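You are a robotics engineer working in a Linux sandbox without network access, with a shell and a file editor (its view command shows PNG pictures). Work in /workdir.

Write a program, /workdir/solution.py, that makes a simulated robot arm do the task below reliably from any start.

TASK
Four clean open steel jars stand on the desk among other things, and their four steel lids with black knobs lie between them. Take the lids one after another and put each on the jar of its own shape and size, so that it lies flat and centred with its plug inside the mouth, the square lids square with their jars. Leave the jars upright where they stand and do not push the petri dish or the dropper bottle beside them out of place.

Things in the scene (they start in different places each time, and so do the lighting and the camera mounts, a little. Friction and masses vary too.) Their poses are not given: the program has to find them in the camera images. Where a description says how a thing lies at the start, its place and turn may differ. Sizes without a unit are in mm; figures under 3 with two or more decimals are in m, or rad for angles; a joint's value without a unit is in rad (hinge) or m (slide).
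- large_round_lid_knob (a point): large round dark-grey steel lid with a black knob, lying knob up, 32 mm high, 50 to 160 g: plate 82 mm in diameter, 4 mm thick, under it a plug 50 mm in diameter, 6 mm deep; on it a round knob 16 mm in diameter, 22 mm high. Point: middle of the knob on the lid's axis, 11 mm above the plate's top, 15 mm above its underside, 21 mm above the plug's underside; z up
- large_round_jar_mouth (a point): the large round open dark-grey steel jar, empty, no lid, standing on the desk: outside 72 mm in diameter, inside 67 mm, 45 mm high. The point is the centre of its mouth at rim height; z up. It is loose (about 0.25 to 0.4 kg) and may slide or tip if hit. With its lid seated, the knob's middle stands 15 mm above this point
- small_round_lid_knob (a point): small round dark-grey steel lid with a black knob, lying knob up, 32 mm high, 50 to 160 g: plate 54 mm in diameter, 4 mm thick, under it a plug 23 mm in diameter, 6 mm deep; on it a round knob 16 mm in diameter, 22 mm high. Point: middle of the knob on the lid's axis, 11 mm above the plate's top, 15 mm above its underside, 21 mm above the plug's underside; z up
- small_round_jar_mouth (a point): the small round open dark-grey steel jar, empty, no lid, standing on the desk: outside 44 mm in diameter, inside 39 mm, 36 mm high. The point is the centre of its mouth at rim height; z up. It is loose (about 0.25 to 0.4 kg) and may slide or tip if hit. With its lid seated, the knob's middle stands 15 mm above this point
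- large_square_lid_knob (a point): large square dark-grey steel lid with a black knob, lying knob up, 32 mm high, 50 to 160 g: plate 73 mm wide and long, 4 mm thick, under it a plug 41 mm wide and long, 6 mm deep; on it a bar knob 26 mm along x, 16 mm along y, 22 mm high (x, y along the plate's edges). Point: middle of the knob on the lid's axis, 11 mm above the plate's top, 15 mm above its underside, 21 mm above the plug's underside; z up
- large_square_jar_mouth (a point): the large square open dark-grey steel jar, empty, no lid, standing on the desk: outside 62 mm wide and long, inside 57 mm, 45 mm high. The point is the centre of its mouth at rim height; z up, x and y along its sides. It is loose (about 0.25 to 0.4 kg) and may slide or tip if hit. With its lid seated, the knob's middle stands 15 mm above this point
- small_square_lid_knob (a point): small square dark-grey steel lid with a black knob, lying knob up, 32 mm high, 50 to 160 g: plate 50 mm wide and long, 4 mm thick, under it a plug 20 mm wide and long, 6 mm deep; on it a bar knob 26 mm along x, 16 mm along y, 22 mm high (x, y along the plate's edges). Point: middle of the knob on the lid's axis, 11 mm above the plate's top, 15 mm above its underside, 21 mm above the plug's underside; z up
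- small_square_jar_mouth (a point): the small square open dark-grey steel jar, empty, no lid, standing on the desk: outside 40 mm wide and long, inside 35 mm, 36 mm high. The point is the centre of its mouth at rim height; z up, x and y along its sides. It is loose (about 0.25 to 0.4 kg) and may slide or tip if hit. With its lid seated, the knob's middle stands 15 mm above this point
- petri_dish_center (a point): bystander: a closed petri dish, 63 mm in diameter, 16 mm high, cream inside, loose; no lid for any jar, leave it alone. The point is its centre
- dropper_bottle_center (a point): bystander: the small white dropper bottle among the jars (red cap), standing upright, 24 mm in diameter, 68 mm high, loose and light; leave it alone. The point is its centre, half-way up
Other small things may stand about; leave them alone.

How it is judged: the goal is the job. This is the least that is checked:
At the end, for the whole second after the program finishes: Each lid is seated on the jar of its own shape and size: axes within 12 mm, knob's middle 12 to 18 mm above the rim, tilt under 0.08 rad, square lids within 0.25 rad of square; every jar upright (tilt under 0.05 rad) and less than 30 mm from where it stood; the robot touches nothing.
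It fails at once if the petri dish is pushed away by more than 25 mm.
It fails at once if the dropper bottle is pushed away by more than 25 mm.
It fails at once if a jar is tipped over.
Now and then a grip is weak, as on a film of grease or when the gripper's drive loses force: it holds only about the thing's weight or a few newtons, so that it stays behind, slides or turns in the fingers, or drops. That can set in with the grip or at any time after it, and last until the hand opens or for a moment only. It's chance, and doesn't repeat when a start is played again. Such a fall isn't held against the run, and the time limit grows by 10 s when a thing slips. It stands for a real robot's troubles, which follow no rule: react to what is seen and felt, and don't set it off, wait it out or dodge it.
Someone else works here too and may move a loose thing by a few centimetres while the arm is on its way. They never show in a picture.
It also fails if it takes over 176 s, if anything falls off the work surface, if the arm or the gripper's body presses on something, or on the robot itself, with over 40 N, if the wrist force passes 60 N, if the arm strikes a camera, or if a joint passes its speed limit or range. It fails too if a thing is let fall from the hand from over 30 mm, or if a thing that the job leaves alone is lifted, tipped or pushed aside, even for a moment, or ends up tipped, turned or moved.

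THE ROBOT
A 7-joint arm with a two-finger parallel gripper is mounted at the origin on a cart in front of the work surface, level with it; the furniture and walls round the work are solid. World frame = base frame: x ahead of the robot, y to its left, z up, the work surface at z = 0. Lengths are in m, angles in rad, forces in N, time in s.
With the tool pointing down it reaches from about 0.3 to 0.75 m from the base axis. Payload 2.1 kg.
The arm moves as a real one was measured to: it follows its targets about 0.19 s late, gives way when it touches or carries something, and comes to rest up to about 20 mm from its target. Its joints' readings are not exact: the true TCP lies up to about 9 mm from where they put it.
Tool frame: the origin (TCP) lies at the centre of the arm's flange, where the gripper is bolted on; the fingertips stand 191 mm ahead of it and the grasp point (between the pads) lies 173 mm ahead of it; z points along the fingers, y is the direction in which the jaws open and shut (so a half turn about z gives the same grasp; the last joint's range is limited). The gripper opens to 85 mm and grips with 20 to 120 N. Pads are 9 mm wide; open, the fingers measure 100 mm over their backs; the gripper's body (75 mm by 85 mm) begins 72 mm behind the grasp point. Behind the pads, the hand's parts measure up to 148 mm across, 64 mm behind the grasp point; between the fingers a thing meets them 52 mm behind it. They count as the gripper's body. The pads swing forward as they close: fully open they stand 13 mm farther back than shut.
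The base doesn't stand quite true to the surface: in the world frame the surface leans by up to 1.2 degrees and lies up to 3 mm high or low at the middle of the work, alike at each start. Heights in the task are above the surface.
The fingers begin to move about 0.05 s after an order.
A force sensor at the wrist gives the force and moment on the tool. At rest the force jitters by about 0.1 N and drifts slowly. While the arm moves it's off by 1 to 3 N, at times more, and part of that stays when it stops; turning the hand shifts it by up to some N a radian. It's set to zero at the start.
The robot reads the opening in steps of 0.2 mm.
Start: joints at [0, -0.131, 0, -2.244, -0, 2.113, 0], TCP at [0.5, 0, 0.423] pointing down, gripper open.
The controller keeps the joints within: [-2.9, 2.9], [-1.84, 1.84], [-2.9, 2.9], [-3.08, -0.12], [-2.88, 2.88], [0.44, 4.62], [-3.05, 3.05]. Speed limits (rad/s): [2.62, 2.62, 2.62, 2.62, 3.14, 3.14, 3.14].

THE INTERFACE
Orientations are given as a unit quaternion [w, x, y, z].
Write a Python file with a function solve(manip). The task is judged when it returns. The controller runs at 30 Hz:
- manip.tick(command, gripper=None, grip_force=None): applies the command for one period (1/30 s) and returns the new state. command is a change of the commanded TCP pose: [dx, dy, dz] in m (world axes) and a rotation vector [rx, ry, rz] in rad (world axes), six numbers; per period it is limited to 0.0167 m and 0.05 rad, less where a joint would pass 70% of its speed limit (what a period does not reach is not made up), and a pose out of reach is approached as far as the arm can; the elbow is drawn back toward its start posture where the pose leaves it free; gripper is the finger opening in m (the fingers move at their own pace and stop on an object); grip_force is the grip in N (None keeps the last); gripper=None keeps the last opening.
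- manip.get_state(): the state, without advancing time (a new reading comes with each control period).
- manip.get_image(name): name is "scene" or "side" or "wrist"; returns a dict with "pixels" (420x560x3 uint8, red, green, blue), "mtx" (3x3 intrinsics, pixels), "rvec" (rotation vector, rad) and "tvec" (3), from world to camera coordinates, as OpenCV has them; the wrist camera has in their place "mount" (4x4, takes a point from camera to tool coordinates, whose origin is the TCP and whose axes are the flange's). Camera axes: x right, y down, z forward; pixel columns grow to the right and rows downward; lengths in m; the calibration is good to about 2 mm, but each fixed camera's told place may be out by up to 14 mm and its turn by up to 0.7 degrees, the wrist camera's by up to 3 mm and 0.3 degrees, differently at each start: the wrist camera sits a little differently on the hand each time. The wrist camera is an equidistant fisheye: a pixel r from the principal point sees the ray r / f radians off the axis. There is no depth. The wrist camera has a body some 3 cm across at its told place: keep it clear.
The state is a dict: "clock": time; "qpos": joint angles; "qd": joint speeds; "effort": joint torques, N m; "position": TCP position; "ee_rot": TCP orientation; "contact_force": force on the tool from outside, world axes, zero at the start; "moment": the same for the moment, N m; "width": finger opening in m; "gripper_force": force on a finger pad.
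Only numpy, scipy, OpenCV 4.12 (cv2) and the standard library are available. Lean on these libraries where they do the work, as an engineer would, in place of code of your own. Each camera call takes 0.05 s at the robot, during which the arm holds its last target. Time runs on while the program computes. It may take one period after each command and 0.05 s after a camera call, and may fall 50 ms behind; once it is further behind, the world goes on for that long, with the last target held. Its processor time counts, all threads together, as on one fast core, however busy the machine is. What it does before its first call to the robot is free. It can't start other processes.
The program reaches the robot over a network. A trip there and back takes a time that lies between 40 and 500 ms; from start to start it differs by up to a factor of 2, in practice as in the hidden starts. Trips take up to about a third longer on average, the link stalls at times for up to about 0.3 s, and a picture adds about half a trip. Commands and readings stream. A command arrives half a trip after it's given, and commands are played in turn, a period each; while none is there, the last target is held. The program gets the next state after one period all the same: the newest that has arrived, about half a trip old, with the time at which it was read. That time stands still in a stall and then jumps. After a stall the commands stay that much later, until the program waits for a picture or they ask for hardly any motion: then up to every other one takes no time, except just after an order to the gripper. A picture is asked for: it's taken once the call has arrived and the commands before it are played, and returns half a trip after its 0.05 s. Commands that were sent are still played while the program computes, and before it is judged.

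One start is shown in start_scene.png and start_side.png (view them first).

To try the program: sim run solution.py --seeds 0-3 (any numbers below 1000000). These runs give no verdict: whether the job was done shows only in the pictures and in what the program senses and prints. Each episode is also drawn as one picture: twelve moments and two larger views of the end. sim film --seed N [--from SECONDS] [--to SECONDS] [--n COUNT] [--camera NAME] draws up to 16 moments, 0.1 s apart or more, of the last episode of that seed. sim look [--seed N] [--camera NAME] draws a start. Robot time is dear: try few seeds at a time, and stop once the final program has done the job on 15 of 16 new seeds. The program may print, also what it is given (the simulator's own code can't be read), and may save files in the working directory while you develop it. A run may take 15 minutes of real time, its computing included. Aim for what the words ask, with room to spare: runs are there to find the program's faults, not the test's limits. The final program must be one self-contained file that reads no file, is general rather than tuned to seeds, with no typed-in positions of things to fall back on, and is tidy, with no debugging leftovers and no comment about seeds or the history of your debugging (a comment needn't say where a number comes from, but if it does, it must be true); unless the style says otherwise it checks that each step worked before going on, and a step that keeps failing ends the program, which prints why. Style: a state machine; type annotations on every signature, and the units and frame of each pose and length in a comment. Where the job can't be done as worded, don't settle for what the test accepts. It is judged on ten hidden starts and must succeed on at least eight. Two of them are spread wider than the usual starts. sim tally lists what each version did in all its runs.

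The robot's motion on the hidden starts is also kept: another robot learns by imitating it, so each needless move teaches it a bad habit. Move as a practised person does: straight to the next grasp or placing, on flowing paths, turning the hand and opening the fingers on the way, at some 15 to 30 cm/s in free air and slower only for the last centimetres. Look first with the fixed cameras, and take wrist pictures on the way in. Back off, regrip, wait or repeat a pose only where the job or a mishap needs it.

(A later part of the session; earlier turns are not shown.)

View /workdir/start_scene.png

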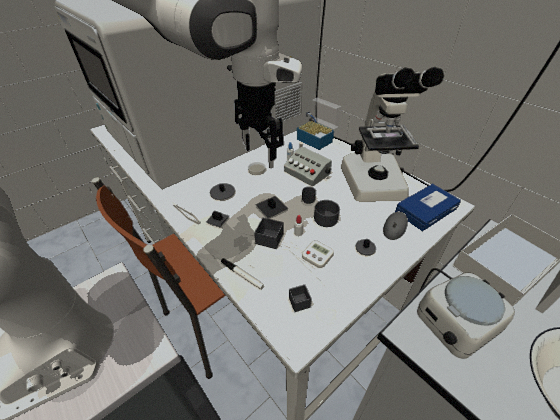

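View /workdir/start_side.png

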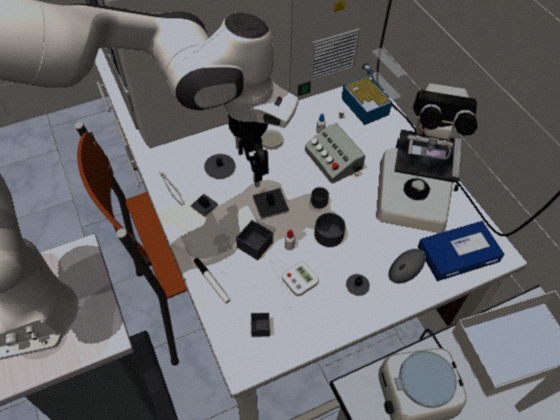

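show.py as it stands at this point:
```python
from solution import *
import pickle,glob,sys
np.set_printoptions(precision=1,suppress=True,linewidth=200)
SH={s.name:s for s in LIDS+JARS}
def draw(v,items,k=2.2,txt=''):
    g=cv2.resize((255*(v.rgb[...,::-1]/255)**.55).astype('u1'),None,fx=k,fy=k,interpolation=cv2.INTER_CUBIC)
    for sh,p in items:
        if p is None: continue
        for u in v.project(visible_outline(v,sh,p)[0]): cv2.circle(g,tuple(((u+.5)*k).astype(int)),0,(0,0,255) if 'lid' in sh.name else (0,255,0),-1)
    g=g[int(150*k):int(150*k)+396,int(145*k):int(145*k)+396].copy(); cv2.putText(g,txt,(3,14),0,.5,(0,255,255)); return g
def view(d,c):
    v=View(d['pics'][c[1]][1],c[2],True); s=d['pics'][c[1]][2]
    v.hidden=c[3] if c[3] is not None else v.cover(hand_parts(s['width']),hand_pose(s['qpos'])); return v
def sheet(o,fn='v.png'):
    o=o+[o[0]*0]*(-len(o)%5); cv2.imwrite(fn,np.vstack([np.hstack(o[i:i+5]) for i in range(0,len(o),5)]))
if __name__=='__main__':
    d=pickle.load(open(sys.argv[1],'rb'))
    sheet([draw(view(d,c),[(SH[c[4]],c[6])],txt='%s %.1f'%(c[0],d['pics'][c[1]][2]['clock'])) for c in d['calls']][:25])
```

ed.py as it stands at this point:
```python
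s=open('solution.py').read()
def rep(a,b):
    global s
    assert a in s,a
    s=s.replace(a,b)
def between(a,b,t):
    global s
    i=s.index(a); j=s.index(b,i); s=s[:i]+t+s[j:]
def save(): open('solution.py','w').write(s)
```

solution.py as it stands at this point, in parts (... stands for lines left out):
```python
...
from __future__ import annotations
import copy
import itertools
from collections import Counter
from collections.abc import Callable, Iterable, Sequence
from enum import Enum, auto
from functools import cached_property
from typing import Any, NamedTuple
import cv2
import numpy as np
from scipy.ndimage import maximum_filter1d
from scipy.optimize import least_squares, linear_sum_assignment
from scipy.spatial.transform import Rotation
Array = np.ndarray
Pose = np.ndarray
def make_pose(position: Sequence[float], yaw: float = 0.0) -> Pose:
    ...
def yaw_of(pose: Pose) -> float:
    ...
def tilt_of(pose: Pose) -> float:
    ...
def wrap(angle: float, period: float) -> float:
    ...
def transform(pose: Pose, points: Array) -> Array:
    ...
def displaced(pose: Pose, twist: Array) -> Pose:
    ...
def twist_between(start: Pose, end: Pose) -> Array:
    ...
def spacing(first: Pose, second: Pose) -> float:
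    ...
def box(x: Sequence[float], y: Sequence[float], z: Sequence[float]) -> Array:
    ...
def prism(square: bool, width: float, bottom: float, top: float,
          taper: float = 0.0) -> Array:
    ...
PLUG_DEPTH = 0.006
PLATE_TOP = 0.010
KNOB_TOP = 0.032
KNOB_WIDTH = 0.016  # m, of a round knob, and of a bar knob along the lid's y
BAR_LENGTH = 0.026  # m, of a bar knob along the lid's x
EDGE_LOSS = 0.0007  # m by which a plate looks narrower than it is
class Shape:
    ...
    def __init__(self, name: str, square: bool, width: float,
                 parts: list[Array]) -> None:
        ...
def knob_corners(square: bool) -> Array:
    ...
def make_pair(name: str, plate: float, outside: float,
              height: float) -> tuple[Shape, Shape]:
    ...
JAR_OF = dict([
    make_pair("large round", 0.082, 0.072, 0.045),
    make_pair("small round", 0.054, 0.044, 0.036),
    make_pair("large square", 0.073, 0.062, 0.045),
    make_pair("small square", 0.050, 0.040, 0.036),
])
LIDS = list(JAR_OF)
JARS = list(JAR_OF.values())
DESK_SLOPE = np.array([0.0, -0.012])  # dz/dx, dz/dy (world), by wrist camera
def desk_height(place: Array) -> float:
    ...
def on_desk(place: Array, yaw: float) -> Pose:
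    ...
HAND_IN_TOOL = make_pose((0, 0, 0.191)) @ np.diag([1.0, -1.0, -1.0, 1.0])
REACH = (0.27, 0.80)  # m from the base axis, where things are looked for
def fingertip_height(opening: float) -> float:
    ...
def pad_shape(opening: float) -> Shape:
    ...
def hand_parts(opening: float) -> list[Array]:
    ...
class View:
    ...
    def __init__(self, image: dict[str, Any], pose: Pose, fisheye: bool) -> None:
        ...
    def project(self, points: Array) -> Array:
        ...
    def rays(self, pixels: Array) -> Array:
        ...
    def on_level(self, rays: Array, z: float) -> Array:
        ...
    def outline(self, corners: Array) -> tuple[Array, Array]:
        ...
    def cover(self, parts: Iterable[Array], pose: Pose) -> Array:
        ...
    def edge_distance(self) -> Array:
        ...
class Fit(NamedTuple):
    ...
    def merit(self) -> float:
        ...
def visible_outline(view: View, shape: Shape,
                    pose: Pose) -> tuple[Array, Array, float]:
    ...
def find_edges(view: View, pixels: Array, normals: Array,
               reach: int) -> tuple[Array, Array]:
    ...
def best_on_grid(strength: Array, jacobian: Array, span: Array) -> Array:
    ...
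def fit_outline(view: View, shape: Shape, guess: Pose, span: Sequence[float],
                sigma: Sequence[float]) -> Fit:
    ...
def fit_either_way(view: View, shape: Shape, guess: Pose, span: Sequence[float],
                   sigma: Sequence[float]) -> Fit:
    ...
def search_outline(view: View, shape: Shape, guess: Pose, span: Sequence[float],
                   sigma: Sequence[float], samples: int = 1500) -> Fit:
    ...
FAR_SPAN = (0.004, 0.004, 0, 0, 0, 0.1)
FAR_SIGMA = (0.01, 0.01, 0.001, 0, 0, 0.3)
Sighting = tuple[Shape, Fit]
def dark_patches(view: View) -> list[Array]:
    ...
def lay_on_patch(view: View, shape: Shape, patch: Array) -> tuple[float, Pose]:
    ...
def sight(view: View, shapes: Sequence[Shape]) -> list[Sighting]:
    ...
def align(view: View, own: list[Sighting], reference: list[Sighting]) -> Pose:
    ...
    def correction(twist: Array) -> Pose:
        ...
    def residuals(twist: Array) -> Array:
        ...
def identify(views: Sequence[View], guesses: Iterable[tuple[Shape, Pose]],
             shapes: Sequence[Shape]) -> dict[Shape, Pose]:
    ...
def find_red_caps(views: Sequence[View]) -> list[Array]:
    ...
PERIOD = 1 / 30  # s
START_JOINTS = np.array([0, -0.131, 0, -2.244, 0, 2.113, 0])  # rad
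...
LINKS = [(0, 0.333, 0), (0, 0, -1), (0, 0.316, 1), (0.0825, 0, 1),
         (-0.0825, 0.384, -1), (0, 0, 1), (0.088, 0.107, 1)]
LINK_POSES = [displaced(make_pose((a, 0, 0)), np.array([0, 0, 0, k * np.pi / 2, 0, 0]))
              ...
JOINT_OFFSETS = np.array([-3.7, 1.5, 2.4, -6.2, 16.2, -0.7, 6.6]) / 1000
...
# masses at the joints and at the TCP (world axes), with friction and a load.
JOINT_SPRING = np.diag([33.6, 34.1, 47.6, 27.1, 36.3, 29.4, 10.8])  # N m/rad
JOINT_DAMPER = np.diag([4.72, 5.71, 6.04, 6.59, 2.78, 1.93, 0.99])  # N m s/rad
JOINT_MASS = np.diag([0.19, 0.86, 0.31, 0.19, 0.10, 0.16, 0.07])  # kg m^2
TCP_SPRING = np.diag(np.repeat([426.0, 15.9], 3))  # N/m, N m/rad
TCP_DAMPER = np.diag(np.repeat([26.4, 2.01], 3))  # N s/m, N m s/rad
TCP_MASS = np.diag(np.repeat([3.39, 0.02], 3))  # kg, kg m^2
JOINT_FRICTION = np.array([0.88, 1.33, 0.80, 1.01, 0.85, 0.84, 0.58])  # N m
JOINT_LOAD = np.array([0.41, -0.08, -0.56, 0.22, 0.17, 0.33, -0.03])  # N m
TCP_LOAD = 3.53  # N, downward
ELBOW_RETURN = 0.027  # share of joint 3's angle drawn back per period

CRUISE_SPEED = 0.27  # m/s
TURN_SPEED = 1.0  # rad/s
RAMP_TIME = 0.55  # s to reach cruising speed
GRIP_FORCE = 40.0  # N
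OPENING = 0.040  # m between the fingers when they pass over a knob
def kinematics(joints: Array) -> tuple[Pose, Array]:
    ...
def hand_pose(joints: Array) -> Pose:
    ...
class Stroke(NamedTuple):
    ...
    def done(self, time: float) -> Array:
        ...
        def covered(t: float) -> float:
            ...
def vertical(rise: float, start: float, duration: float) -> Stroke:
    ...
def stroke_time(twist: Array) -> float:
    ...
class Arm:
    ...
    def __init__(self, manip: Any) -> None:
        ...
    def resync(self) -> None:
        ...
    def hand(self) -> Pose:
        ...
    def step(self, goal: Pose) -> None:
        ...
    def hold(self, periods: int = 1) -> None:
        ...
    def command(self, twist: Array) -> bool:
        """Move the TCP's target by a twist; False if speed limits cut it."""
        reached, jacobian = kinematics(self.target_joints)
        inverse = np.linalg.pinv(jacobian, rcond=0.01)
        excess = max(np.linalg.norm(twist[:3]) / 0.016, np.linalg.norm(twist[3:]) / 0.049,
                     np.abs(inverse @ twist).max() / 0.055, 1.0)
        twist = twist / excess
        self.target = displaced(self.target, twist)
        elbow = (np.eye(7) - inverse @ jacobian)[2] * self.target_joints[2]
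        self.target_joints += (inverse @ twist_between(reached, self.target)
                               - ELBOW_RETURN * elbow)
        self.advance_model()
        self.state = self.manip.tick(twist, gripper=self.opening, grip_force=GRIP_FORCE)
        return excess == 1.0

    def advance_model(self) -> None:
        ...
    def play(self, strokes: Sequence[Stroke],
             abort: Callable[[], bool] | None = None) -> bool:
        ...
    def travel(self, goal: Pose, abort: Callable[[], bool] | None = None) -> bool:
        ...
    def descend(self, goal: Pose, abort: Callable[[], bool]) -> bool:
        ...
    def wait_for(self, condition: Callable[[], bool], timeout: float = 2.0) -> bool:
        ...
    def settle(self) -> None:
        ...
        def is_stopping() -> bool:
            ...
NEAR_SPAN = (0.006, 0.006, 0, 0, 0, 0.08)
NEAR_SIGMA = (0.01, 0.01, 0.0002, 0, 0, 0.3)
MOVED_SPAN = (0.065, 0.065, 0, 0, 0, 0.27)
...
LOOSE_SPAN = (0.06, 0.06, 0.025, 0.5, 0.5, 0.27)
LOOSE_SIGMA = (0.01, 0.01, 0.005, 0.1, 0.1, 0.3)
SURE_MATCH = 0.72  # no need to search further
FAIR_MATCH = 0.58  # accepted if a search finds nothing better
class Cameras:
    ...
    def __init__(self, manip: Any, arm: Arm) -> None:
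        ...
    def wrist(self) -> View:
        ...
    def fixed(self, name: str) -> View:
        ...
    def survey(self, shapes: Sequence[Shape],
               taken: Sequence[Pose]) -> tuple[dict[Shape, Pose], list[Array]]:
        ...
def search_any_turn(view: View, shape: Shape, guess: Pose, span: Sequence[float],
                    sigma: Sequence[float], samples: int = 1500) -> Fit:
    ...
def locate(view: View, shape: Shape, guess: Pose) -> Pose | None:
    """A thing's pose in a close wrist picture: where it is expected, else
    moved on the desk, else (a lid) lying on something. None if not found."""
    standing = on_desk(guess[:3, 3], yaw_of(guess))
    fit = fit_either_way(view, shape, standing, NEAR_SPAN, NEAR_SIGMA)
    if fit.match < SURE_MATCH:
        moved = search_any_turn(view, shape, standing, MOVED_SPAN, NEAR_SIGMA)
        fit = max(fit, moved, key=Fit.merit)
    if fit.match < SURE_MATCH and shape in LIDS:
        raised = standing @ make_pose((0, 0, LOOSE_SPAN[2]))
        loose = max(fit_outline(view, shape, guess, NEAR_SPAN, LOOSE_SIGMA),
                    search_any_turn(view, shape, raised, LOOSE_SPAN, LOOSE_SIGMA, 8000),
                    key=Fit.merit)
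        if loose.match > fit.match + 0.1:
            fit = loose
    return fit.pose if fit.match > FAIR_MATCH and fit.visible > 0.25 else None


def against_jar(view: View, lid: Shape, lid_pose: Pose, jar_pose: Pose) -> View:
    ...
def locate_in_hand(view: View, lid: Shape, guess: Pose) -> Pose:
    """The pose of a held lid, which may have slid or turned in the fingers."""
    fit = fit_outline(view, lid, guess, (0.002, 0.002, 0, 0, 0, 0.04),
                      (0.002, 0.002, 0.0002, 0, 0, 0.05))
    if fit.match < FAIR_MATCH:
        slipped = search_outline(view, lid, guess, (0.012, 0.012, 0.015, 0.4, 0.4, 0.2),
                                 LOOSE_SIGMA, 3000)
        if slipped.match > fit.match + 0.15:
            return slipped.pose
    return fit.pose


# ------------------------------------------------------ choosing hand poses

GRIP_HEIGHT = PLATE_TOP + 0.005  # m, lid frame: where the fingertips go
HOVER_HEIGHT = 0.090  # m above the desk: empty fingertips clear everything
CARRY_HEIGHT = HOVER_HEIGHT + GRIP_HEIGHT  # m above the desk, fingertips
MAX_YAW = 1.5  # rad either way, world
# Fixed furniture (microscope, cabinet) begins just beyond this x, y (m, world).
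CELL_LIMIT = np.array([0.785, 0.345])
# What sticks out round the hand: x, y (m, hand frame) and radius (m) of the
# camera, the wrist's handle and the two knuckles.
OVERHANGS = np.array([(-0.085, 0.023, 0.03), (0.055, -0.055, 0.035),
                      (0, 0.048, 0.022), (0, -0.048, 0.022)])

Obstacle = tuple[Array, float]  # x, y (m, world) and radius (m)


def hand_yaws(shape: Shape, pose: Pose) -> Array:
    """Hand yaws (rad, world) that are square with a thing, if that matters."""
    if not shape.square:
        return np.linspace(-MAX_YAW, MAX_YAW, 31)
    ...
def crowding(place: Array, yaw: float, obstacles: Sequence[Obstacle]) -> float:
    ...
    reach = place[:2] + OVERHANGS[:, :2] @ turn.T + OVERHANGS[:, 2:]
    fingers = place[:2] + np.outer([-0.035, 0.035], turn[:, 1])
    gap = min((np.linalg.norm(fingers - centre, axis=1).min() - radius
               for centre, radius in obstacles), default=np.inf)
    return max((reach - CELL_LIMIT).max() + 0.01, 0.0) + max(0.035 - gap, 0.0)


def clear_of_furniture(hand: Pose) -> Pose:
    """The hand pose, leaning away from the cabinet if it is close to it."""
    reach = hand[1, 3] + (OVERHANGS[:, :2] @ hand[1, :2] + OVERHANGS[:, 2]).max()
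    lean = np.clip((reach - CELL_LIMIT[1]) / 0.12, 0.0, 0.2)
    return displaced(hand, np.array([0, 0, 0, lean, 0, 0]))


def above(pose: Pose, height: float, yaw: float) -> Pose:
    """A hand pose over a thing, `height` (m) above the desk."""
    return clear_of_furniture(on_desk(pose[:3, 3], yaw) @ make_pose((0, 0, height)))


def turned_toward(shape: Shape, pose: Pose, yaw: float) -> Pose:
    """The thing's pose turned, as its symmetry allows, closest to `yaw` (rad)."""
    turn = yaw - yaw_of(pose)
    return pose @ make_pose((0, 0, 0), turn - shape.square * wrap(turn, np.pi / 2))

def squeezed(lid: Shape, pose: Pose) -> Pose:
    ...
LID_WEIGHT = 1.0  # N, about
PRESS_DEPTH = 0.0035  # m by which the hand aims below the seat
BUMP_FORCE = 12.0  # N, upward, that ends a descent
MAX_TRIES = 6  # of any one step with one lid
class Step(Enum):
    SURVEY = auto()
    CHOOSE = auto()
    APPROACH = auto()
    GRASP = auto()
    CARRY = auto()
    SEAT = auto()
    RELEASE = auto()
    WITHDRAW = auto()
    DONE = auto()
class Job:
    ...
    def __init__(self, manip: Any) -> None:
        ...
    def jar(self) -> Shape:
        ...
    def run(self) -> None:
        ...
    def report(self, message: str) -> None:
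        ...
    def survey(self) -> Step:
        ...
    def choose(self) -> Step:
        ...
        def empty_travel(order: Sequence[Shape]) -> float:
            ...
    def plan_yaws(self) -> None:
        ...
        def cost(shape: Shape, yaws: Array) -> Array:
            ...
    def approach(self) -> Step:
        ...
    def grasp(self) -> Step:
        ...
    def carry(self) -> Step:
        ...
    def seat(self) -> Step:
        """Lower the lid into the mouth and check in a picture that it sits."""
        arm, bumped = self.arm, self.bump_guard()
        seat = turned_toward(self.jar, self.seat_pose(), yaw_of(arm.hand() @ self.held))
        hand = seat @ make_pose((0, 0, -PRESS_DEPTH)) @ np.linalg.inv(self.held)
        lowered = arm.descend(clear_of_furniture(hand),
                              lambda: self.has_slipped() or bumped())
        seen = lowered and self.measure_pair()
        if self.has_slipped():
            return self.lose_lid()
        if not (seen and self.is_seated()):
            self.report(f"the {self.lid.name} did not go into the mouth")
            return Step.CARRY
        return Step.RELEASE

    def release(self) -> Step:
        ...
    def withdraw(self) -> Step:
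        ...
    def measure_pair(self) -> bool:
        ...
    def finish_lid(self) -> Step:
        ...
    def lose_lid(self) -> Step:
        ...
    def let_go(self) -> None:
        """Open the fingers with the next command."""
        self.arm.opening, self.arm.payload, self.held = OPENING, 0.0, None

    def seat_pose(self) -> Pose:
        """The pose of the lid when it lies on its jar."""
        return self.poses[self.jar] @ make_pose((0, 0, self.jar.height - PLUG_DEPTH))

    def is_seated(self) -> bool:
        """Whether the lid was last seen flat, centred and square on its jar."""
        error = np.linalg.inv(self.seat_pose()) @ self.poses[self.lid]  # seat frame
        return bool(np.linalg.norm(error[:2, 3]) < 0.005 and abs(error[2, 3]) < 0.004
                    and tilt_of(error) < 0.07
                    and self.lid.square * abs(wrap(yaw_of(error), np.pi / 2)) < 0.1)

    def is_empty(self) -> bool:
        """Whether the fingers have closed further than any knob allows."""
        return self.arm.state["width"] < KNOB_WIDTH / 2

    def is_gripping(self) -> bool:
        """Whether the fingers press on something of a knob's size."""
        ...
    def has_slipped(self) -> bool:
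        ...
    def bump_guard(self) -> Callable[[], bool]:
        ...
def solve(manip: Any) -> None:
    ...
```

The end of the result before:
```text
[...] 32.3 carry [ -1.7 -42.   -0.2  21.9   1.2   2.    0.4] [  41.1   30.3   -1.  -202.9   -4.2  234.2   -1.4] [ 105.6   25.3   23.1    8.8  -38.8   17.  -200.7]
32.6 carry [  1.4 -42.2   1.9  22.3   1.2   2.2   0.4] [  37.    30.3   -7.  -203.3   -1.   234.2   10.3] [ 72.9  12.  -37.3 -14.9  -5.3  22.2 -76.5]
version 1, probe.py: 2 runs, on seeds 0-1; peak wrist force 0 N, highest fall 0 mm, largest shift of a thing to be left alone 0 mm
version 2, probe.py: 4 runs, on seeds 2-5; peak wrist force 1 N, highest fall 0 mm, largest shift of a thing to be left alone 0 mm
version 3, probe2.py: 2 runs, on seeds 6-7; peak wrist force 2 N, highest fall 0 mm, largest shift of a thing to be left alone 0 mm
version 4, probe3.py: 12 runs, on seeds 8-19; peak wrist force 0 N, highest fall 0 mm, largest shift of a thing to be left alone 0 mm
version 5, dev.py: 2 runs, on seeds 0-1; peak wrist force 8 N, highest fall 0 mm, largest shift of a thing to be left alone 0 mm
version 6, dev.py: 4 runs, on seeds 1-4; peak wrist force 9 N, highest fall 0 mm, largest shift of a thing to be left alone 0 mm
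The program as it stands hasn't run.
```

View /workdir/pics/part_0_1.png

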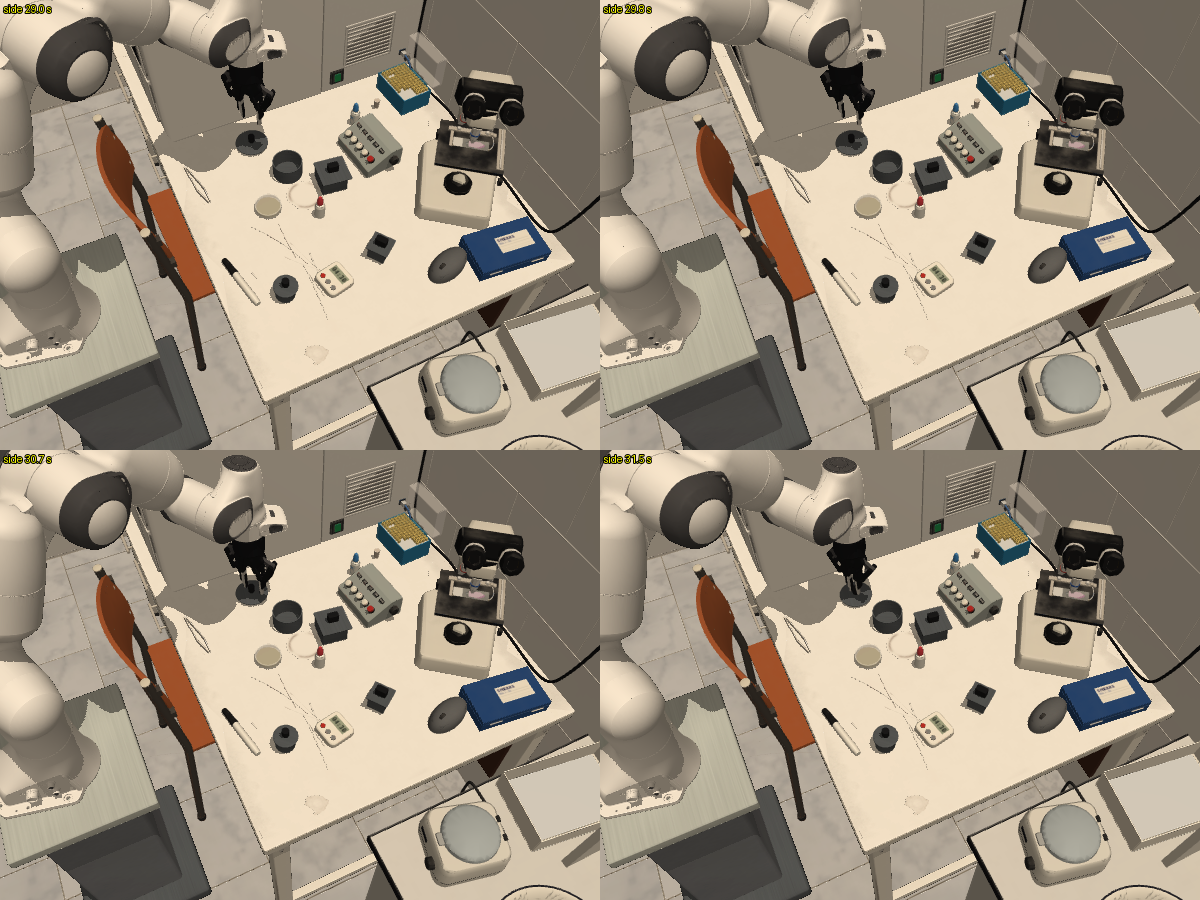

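```bash
cd /workdir; cat > id4.py <<'E'
from show import *
import solution as S
from multiprocessing import Pool
np.set_printoptions(precision=3)
R=[]
for f in sorted(glob.glob('data/r_*.pkl')):
    d=pickle.load(open(f,'rb')); n=len(d['log']) if f[-7:-4] in('295','842') else 330
    R.append(([(x[0],x[6] in('carry','seat')) for x in d['log'][:n]],{p[4]:(p[2]['qpos'],p[3] in('approach','carry') and not(f[-7:-4]=='842' and 29<p[2]['clock']<30)) for p in d['pics']}))
for f in sorted(glob.glob('data/i_*.pkl')):
    d=pickle.load(open(f,'rb')); c=np.diff([[.5,0,.423,0]]+[x[0] for x in d['log']],axis=0)[:1500]; t=np.array([x[1]['clock'] for x in d['log']])
    R.append(([(np.r_[x[:3],0,0,np.clip(x[3],-.05,.05)],0) for x in c],{int((t<s['clock']-.01).sum()):(s['qpos'],1) for im,s in d['pics']}))
class M:
    def get_state(s): return dict(qpos=START_JOINTS+[0,.0026,0,-.0009,0,-.0004,0])
L0=JOINT_LOAD.copy(); F0=JOINT_FRICTION.copy()
def res(p,show=0):
    K=p[:7]*.02+[0,0,.027,0,0,0,0]; W=np.exp(np.r_[0,p[7:13]]); S.JOINT_LOAD[:]=L0+np.r_[p[13],0,p[14],0,p[15],0,0]*.3; S.JOINT_FRICTION[:]=F0+np.r_[p[17],0,p[18],0,0,0,0]*.3; E=[]
    for cmds,pics in R:
        a=Arm(M())
        for i,(c,pl) in enumerate(cmds):
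            a.target=displaced(a.target,c); T,J=kinematics(a.target_joints); inv=W[:,None]*np.linalg.pinv(J*W)
            a.target_joints+=inv@twist_between(T,a.target)+(np.eye(7)-inv@J)@(K*(START_JOINTS-a.target_joints+[0,0,p[16]*.02,0,0,0,0])); a.payload=pl*1.; a.advance_model()
            if i+1 in pics:
                for k in range(8): a.advance_model()
                q,use=pics[i+1]
                if use: E.append(np.r_[(q-a.joints)*200,twist_between(hand_pose(a.joints),hand_pose(q))[:3]*1e3])
                a.joints=q.copy(); a.speeds*=0
    if show: print(np.mean(E,0),np.std(E,0),np.abs(E).max(0),sep='\n')
    return np.r_[np.ravel(E),p*1.]
p=np.zeros(19)
with Pool(4) as P:
    for it in range(5):
        r=res(p,it==0); J=(np.array(P.map(res,list(p+.02*np.eye(19))))-r).T/.02; p-=np.linalg.lstsq(J,r)[0]; print(r@r,p)
res(p,1)
E
OMP_NUM_THREADS=1 python3 id4.py
```

```text
[ 0.626 -0.04  -0.654  0.128  0.189  0.028 -0.128  0.372 -0.023  0.363]
[1.423 0.24  1.541 0.346 0.698 0.287 0.455 0.521 0.481 0.492]
[6.814 1.017 7.501 1.051 3.366 0.99  2.069 2.099 1.737 1.533]
682.0643532693255 [-0.001  0.741 -0.131  0.02   0.632 -0.611  0.002  0.001  0.011  0.018 -0.09  -0.206 -0.006  0.038  0.08  -0.071  0.006 -0.249 -0.21 ]
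133.9076164927006 [-0.001  0.658 -0.126  0.769  0.705 -0.274 -0.002  0.035  0.011  0.45  -0.069 -0.33  -0.007  0.054 -0.033 -0.095  0.047 -0.227 -0.098]
129.1185923818062 [-0.001  0.648 -0.125  0.388  0.728 -0.345 -0.002  0.042  0.011 -0.299 -0.067 -0.23  -0.007  0.064 -0.049 -0.096  0.053 -0.227 -0.066]
128.39734960752648 [-0.001  0.603 -0.123  0.897  0.693 -0.399 -0.001  0.013  0.011  0.156 -0.065 -0.288 -0.007  0.058 -0.04  -0.097  0.047 -0.223 -0.068]
128.1612253326987 [-0.001  0.614 -0.124  0.48   0.71  -0.441 -0.001  0.044  0.011 -0.268 -0.066 -0.194 -0.007  0.063 -0.045 -0.098  0.049 -0.228 -0.068]
[-0.002 -0.034 -0.004  0.131  0.005  0.019  0.005  0.404 -0.022  0.364]
[0.232 0.242 0.213 0.344 0.204 0.273 0.186 0.523 0.307 0.487]
[0.79  0.955 0.77  1.068 0.8   0.847 0.818 2.099 1.162 1.53 ]
```

```bash
cd /workdir; python3 - <<'E'
from ed import *
rep("ELBOW_RETURN = 0.027  # share of joint 3's angle drawn back per period","# Share of each joint's way back to the start posture asked for per period.\nELBOW_RETURN = np.array([0, 0.012, 0.0245, 0.01, 0.014, 0, 0])")
rep("[0.88, 1.33, 0.80,","[0.81, 1.33, 0.78,"); rep("[0.41, -0.08, -0.56, 0.22, 0.17,","[0.43, -0.08, -0.57, 0.22, 0.14,")
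between("        elbow = (np.eye","        self.advance_model()",'''        elbow = ELBOW_RETURN * (START_JOINTS - self.target_joints)
        self.target_joints += elbow + inverse @ (twist_between(reached, self.target)
                                                 - jacobian @ elbow)
''')
rep("fit.visible > 0.25","fit.visible > 0.15")
between("def clear_of_furniture","def above",'''def clear_of_furniture(hand: Pose) -> Pose:
    """The hand pose, leaning away from the cabinet if hand or forearm would
    come too close to it."""
    hand_reach = (OVERHANGS[:, :2] @ hand[1, :2] + OVERHANGS[:, 2]).max()
    forearm = make_pose((0, 0, 0), np.arctan2(hand[1, 3], hand[0, 3]))
    forearm_reach = FOREARM[:2] @ forearm[1, :2] + FOREARM[2]
    room = CELL_LIMIT[1] - hand[1, 3]
    lean = max((hand_reach - room) / 0.12, (forearm_reach - room) / 0.30)  # over heights
    return displaced(hand, np.array([0, 0, 0, np.clip(lean + hand[1, 2], 0, 0.25), 0, 0]))


''')
rep('''(0, -0.048, 0.022)])
''','''(0, -0.048, 0.022)])
# The forearm's bulge likewise, with x pointing away from the base.
FOREARM = np.array([-0.088, 0.085, 0.055])
''')
rep('''        lowered = arm.descend(clear_of_furniture(hand),
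                              lambda: self.has_slipped() or bumped())
        seen = lowered and self.measure_pair()
''','''        leaning = clear_of_furniture(hand)
        arm.descend(leaning, lambda: self.has_slipped() or bumped())
        seen = not self.has_slipped() and self.measure_pair()
''')
rep("if not (seen and self.is_seated()):","if not (seen and self.is_seated(lean=twist_between(hand, leaning)[3])):")
between("    def is_seated","    def is_empty",'''    def is_seated(self, lean: float = 0.0) -> bool:
        """Whether the lid was last seen flat, centred and square on its jar,
        but for the `lean` (rad) at which it is held on purpose."""
        error = np.linalg.inv(self.seat_pose()) @ self.poses[self.lid]  # seat frame
        return bool(np.linalg.norm(error[:2, 3]) < 0.005
                    and -0.004 < error[2, 3] < 0.004 + lean * self.jar.radius
                    and tilt_of(error) < 0.07 + lean
                    and self.lid.square * abs(wrap(yaw_of(error), np.pi / 2)) < 0.1)

''')
save()
E
cat > dev.sh <<'E'
cat solution.py devtail.py > dev.py; sim run dev.py --seeds $1 | tee -a all.log > last.log; grep -v -E "drawn|is seated|printed:|locate_in_hand.* m 0.[7-9].* t 0.0|jar d.* m (0.[89]|1).* t 0.0" last.log
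E
sh dev.sh 1-8
```

```text
seed 1: ran (43.23 s, 0.3 s of it while the program computed)
  peaks (forces smoothed over 0.04 s; joint_speed as a share of its limit): {'wrist_N': 5.97, 'joint_speed': 0.38}
           4.0 locate small round lid d [-1.5  1.3 -0.1  0.   0.   0. ] m 0.82 v 1.00 t 0.01
           5.7 grasp lid in hand [ -0.2  -0.3 -15.1] w 13.3 F 40 yaw -0.10 at [ 340.  -294.7]
           7.9 locate small round jar d [-1.6  0.1  0.   0.   0.   0. ] m 0.79 v 0.56 t 0.01
           9.7 seat err [ 1.1 -0.7  0.1] tilt 0.005 yaw 0.000 fz 1.8 [ 435.2 -148.7]
          12.8 locate small square lid d [ 0.6  0.7 -0.1  0.   0.  -4.1] m 0.85 v 1.00 t 0.02
          14.5 grasp lid in hand [ -0.7   0.4 -15.3] w 13.7 F 43 yaw -1.35 at [490.5 -40.3]
          18.7 seat err [ 0.9 -0.6  1.6] tilt 0.005 yaw 0.013 fz 1.6 [ 666.7 -142.6]
          21.1 locate large square lid d [ 1.1 -0.5  0.1 -0.   0.   3.1] m 0.87 v 0.96 t 0.02
          22.8 grasp lid in hand [ -0.4   0.1 -16.2] w 13.7 F 42 yaw -0.57 at [695.4 -32.9]
      23.8 s  the large square lid slipped out of the fingers
          25.3 locate large square lid d [ -0.7   0.2 -15.6   1.1   3.5   3. ] m 0.85 v 0.96 t 0.02
          26.9 grasp lid in hand [ -0.2   0.  -16.3] w 13.7 F 42 yaw -0.57 at [696.3 -33.3]
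          30.8 seat err [ 1.2 -1.6 -0.1] tilt 0.004 yaw -0.005 fz 2.4 [658.9  82.3]
          33.6 locate large round lid d [ 1.7 -0.3 -0.1  0.   0.   0. ] m 0.87 v 1.00 t 0.01
          35.2 grasp lid in hand [ -1.5  -0.2 -15.8] w 14.3 F 25 yaw 0.60 at [532.5 272.4]
          39.1 seat err [ 0.3 -0.   1.1] tilt 0.005 yaw -0.000 fz 2.7 [575.5 152.2]
      40.5 s  all four jars are closed
    data/r_1799220078943272836.pkl
seed 2: ran (42.08 s, 0.47 s of it while the program computed)
  peaks (forces smoothed over 0.04 s; joint_speed as a share of its limit): {'wrist_N': 6.95, 'joint_speed': 0.41}; upsets: ['large_round_lid was moved 19 mm at 2.6 s']
           3.6 locate large round lid d [16.4 -9.2 -0.1  0.   0.   0. ] m 0.83 v 0.88 t 0.13
       3.6 s  the large round lid lies elsewhere now
           5.4 grasp lid in hand [ -0.5  -0.1 -15.1] w 13.4 F 40 yaw 0.00 at [454.3 -13.1]
           9.4 seat err [0.7 0.2 0.5] tilt 0.004 yaw -0.000 fz 1.9 [580.9   8. ]
          12.3 locate small square lid d [ 1.4 -0.6  0.   0.  -0.   1. ] m 0.86 v 1.00 t 0.02
          14.0 grasp lid in hand [  0.   -0.4 -15.9] w 14.3 F 30 yaw 0.05 at [ 643.5 -168.1]
          18.6 seat err [ 1.2 -0.9  0.3] tilt 0.004 yaw -0.004 fz 2.5 [674.8  73.5]
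          21.8 locate small round lid d [ 0.  -0.9 -0.   0.   0.   0. ] m 0.85 v 1.00 t 0.01
          23.5 grasp lid in hand [ -1.1   0.5 -16. ] w 13.3 F 41 yaw 0.30 at [575.9 217.1]
          27.5 locate_in_hand small round lid d [-0.5 -0.1 -5.  12.2 58.   0.3] m 0.86 v 0.37 t 0.16
          27.5 seat err [ 1.3  0.7 -1.1] tilt 0.053 yaw 0.000 fz 3.0 [541.7 117.6]
          30.3 locate large square lid d [-0.6  0.5 -0.   0.   0.  -2.8] m 0.88 v 0.96 t 0.02
          32.0 grasp lid in hand [ -1.3  -0.3 -15.5] w 14.3 F 29 yaw -0.14 at [437.6 221.4]
          37.6 seat err [2.6 0.2 0.5] tilt 0.010 yaw 0.003 fz 6.3 [ 431.9 -273.9]
      39.1 s  all four jars are closed
    data/r_1799220067183635486.pkl
seed 3: ran (42.46 s, 0.47 s of it while the program computed)
  peaks (forces smoothed over 0.04 s; joint_speed as a share of its limit): {'wrist_N': 7.92, 'joint_speed': 0.47}; upsets: ['large_round_lid was moved 25 mm at 2.8 s']
           3.9 locate large round lid d [-13.3  21.7  -0.2   0.    0.    0. ] m 0.87 v 1.00 t 0.13
       3.9 s  the large round lid lies elsewhere now
           6.2 grasp lid in hand [ -0.7   0.6 -15.6] w 14.3 F 24 yaw 0.40 at [526.6  16.9]
          10.3 seat err [ 0.5 -0.4  0.3] tilt 0.004 yaw -0.000 fz 1.7 [563.4 107.9]
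          13.0 locate large square lid d [ 0.7  1.  -0.1  0.   0.  -1.2] m 0.86 v 0.96 t 0.02
          14.7 grasp lid in hand [ -0.3   0.3 -15.9] w 23.9 F 43 yaw 0.04 at [545.5 225.3]
          19.0 seat err [ 1.2 -0.4 -0.5] tilt 0.004 yaw 0.005 fz 1.9 [445.3 134.4]
          22.5 locate small square lid d [   1.7    2.2   -0.1    0.1   18.8 1562.4] m 0.85 v 1.00 t 0.02
          24.2 grasp lid in hand [ -0.2   0.2 -15.9] w 13.7 F 43 yaw -1.08 at [687.9 -74.3]
          28.5 seat err [ 0.8 -0.4  0.4] tilt 0.004 yaw -0.001 fz 1.2 [ 669.3 -209.8]
          31.7 locate small round lid d [-0.9  0.1 -0.1  0.   0.   0. ] m 0.83 v 1.00 t 0.01
          33.4 grasp lid in hand [ -0.6  -0.1 -15.2] w 14.3 F 23 yaw -0.70 at [ 433.  -106.8]
          35.8 locate small round jar d [-1.8  0.4  0.   0.   0.   0. ] m 0.79 v 0.56 t 0.00
          37.8 seat err [ 1.2 -0.9 -0.1] tilt 0.005 yaw 0.000 fz 1.8 [ 349.3 -237.9]
      39.3 s  all four jars are closed
    data/r_1799220059394629061.pkl
seed 4: ran (47.21 s, 0.32 s of it while the program computed)
  peaks (forces smoothed over 0.04 s; joint_speed as a share of its limit): {'wrist_N': 7.28, 'joint_speed': 0.31}
           4.4 locate large round lid d [-0.9 -0.1 -0.1  0.   0.   0. ] m 0.87 v 0.97 t 0.01
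           6.2 grasp lid in hand [ -0.9  -0.  -15.6] w 13.3 F 41 yaw 0.00 at [453.8 -28.9]
          10.9 seat err [ 1.  -0.7  0.1] tilt 0.006 yaw -0.000 fz 2.0 [544.3 135.4]
          13.8 locate large square lid d [ 0.   1.2 -0.1 -0.  -0.  -2.8] m 0.90 v 0.96 t 0.02
          15.7 grasp lid in hand [ -1.4   0.6 -15.7] w 13.7 F 41 yaw 0.36 at [443.4  90.6]
          20.3 seat err [0.7 1.3 0.5] tilt 0.004 yaw 0.002 fz 2.3 [568.5 -48.2]
          23.6 locate small round lid d [-2.1 -0.4 -0.1  0.   0.   0. ] m 0.83 v 1.00 t 0.01
          25.4 grasp lid in hand [ -1.3   0.1 -15.6] w 13.3 F 40 yaw 0.10 at [ 453.3 -216.5]
          30.6 seat err [ 1.  -1.2  0.3] tilt 0.007 yaw -0.000 fz 2.7 [593.4  55. ]
          34.2 locate small square lid d [-1.8  1.6 -0.  -0.   0.  10.5] m 0.88 v 1.00 t 0.02
          36.0 grasp lid in hand [ -0.1  -0.1 -16. ] w 13.7 F 43 yaw -0.45 at [ 605.8 -250.1]
          42.2 seat err [ 1.4 -0.5 -0.8] tilt 0.005 yaw -0.003 fz 5.5 [540.2 243.7]
      43.8 s  all four jars are closed
    data/r_1799220078608780731.pkl
seed 5: ran (45.03 s, 0.52 s of it while the program computed)
  peaks (forces smoothed over 0.04 s; joint_speed as a share of its limit): {'wrist_N': 6.89, 'joint_speed': 0.4}
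           3.9 locate small round lid d [ 0.  -0.4 -0.   0.   0.   0. ] m 0.88 v 1.00 t 0.01
           5.7 grasp lid in hand [ -0.4  -0.2 -15.8] w 13.3 F 41 yaw 0.00 at [556.9 -55.1]
           9.8 seat err [ 0.9 -1.1 -0.8] tilt 0.005 yaw 0.000 fz 1.6 [432.6 -62.1]
          12.8 locate large round lid d [ 0.6 -0.4 -0.   0.   0.   0. ] m 0.90 v 0.96 t 0.01
          14.5 grasp lid in hand [ -0.3  -0.2 -16.1] w 13.3 F 41 yaw 0.00 at [ 645.6 -110.8]
          19.8 seat err [0.8 0.6 0.9] tilt 0.074 yaw 0.000 fz 6.0 [544.5 272.6]
          22.9 locate small square lid d [ 0.4  0.2 -0.   0.   0.  -2.6] m 0.88 v 1.00 t 0.02
          24.7 grasp lid in hand [ -0.3  -0.1 -16.1] w 13.7 F 42 yaw -0.01 at [635.   52.3]
          29.4 seat err [ 1.6 -0.4 -1.1] tilt 0.005 yaw -0.013 fz 1.9 [449.9 244.7]
          33.3 locate large square lid d [ 0.4  0.9 -0.1  0.   0.  -3.7] m 0.92 v 0.96 t 0.02
          35.1 grasp lid in hand [ -0.5  -1.  -15.4] w 13.7 F 42 yaw -0.88 at [467.6 140.1]
          40.5 seat err [ 1.7 -1.  -0.3] tilt 0.005 yaw -0.001 fz 2.4 [ 365.3 -231.4]
      42.0 s  all four jars are closed
    data/r_1799220217485951356.pkl
seed 6: ran (46.85 s, 0.55 s of it while the program computed)
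  peaks (forces smoothed over 0.04 s; joint_speed as a share of its limit): {'wrist_N': 7.29, 'joint_speed': 0.47}
           3.7 locate large round lid d [ 0.4  1.2 -0.1  0.   0.   0. ] m 0.88 v 0.96 t 0.01
           5.3 grasp lid in hand [ -1.1   0.2 -15.7] w 13.3 F 39 yaw 0.00 at [477.5 132. ]
           9.6 seat err [0.3 0.3 1.1] tilt 0.004 yaw -0.000 fz 2.0 [658.4 -19.8]
          13.1 locate small round lid d [ 1.1  0.8 -0.1  0.   0.   0. ] m 0.76 v 1.00 t 0.01
          14.7 grasp lid in hand [ -2.2  -0.4 -15.3] w 14.3 F 23 yaw 0.90 at [422.6 306.4]
          20.1 locate small round jar d [0.1 0.1 0.  0.  0.  0. ] m 0.70 v 0.34 t 0.15
          20.1 seat err [ 1.9 -0.1  0.4] tilt 0.005 yaw -0.000 fz 3.3 [ 402.2 -197.9]
          23.0 locate small square lid d [-0.3 -0.1 -0.  -0.   0.   2.3] m 0.85 v 1.00 t 0.02
          24.6 grasp lid in hand [ -0.3   0.5 -15.4] w 14.3 F 30 yaw -0.11 at [505.6 -19.8]
      25.7 s  the small square lid slipped out of the fingers
          27.2 locate small square lid d [ -0.4   0.1 -20.2   4.7  -0.4   3. ] m 0.82 v 1.00 t 0.02
          28.9 grasp lid in hand [ -1.3   0.1 -15.9] w 13.7 F 42 yaw -0.11 at [507.2 -21.3]
          32.7 seat err [ 1.2 -0.3  0.6] tilt 0.005 yaw 0.001 fz 2.5 [590.7  74.9]
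          36.0 locate large square lid d [ 0.5  0.7 -0.   0.   0.  -3.3] m 0.90 v 0.96 t 0.02
          37.7 grasp lid in hand [  0.    0.2 -15.7] w 13.7 F 43 yaw -1.11 at [577.9 193.2]
          42.6 seat err [1.9 1.7 0.9] tilt 0.004 yaw -0.003 fz 4.2 [ 636.  -229.6]
      44.0 s  all four jars are closed
    data/r_1799220245069019406.pkl
seed 7: ran (50.38 s, 0.35 s of it while the program computed)
  peaks (forces smoothed over 0.04 s; joint_speed as a share of its limit): {'wrist_N': 6.83, 'joint_speed': 0.45}
           5.1 locate small round lid d [ 1.2 -0.8 -0.   0.   0.   0. ] m 0.88 v 1.00 t 0.01
           7.0 grasp lid in hand [ -0.2   0.3 -16.1] w 14.3 F 23 yaw 0.00 at [637.2 227.4]
          10.8 locate small round jar d [-2.5 -0.7 -0.   0.   0.   0. ] m 0.79 v 0.59 t 0.00
          13.3 seat err [ 0.3  0.2 -1.1] tilt 0.004 yaw 0.000 fz 2.4 [ 588.9 -264.4]
          16.8 locate small square lid d [-2.1  0.1 -0.  -0.   0.   7. ] m 0.85 v 1.00 t 0.01
          18.6 grasp lid in hand [ -0.8  -0.6 -15.8] w 14.3 F 29 yaw -0.86 at [ 469.5 -317.4]
          23.8 seat err [ 1.6 -0.8  0.1] tilt 0.007 yaw 0.017 fz 2.7 [533.4 -53.6]
          26.9 locate large round lid d [ 0.9 -0.  -0.   0.   0.   0. ] m 0.92 v 0.95 t 0.01
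          28.9 grasp lid in hand [ -0.1   0.2 -16. ] w 14.3 F 24 yaw -0.10 at [676.8   0.2]
          33.9 seat err [ 0.7 -0.4 -1.4] tilt 0.003 yaw 0.000 fz 1.1 [461.2  39.6]
          37.1 locate large square lid d [ 0.9  0.9  0.   0.  -0.   1. ] m 0.90 v 0.96 t 0.02
          39.0 grasp lid in hand [  0.    0.5 -15.6] w 13.7 F 43 yaw 0.58 at [534.5 142.3]
          45.0 seat err [1.8 0.3 1.3] tilt 0.006 yaw -0.005 fz 5.9 [ 684.8 -173.3]
      46.7 s  all four jars are closed
    data/r_1799220259226015566.pkl
seed 8: ran (41.79 s, 0.55 s of it while the program computed)
  peaks (forces smoothed over 0.04 s; joint_speed as a share of its limit): {'wrist_N': 6.47, 'joint_speed': 0.47}; upsets: ['large_round_lid was moved 16 mm at 15.9 s']
           4.1 locate small square lid d [-1.1 -1.6 -0.  -0.  -0.  -2.1] m 0.85 v 1.00 t 0.02
           5.8 grasp lid in hand [ -0.5   0.1 -15.5] w 13.7 F 42 yaw 0.48 at [446.7 -80.6]
           9.9 seat err [1.2 0.5 0.8] tilt 0.004 yaw -0.004 fz 1.5 [573.7 -62.1]
          12.8 locate small round lid d [-0.7 -0.6 -0.1  0.   0.   0. ] m 0.84 v 1.00 t 0.01
          14.5 grasp lid in hand [ -1.    0.6 -15.4] w 13.3 F 41 yaw 0.40 at [448.5  14.6]
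          18.7 seat err [ 1.  -0.1  0.3] tilt 0.005 yaw 0.000 fz 2.0 [533.2  92.6]
          21.2 locate large round lid d [ 9.  12.4 -0.1  0.   0.   0. ] m 0.88 v 0.92 t 0.13
      21.2 s  the large round lid lies elsewhere now
          23.0 grasp lid in hand [ -1.2   0.5 -15.8] w 13.3 F 41 yaw 0.40 at [571.5 207.2]
          28.5 seat err [0.  0.8 1. ] tilt 0.004 yaw 0.000 fz 4.2 [ 641.3 -283.3]
          31.3 locate large square lid d [-1.2 -1.1  0.  -0.  -0.  -2.1] m 0.91 v 0.96 t 0.02
          33.0 grasp lid in hand [ -0.6   0.  -15.6] w 13.7 F 42 yaw 0.11 at [ 440.2 -246. ]
          37.5 seat err [ 0.6 -2.2  1.1] tilt 0.004 yaw -0.014 fz 2.0 [ 654.3 -106.5]
      38.9 s  all four jars are closed
    data/r_1799220222688214554.pkl
8 run
```

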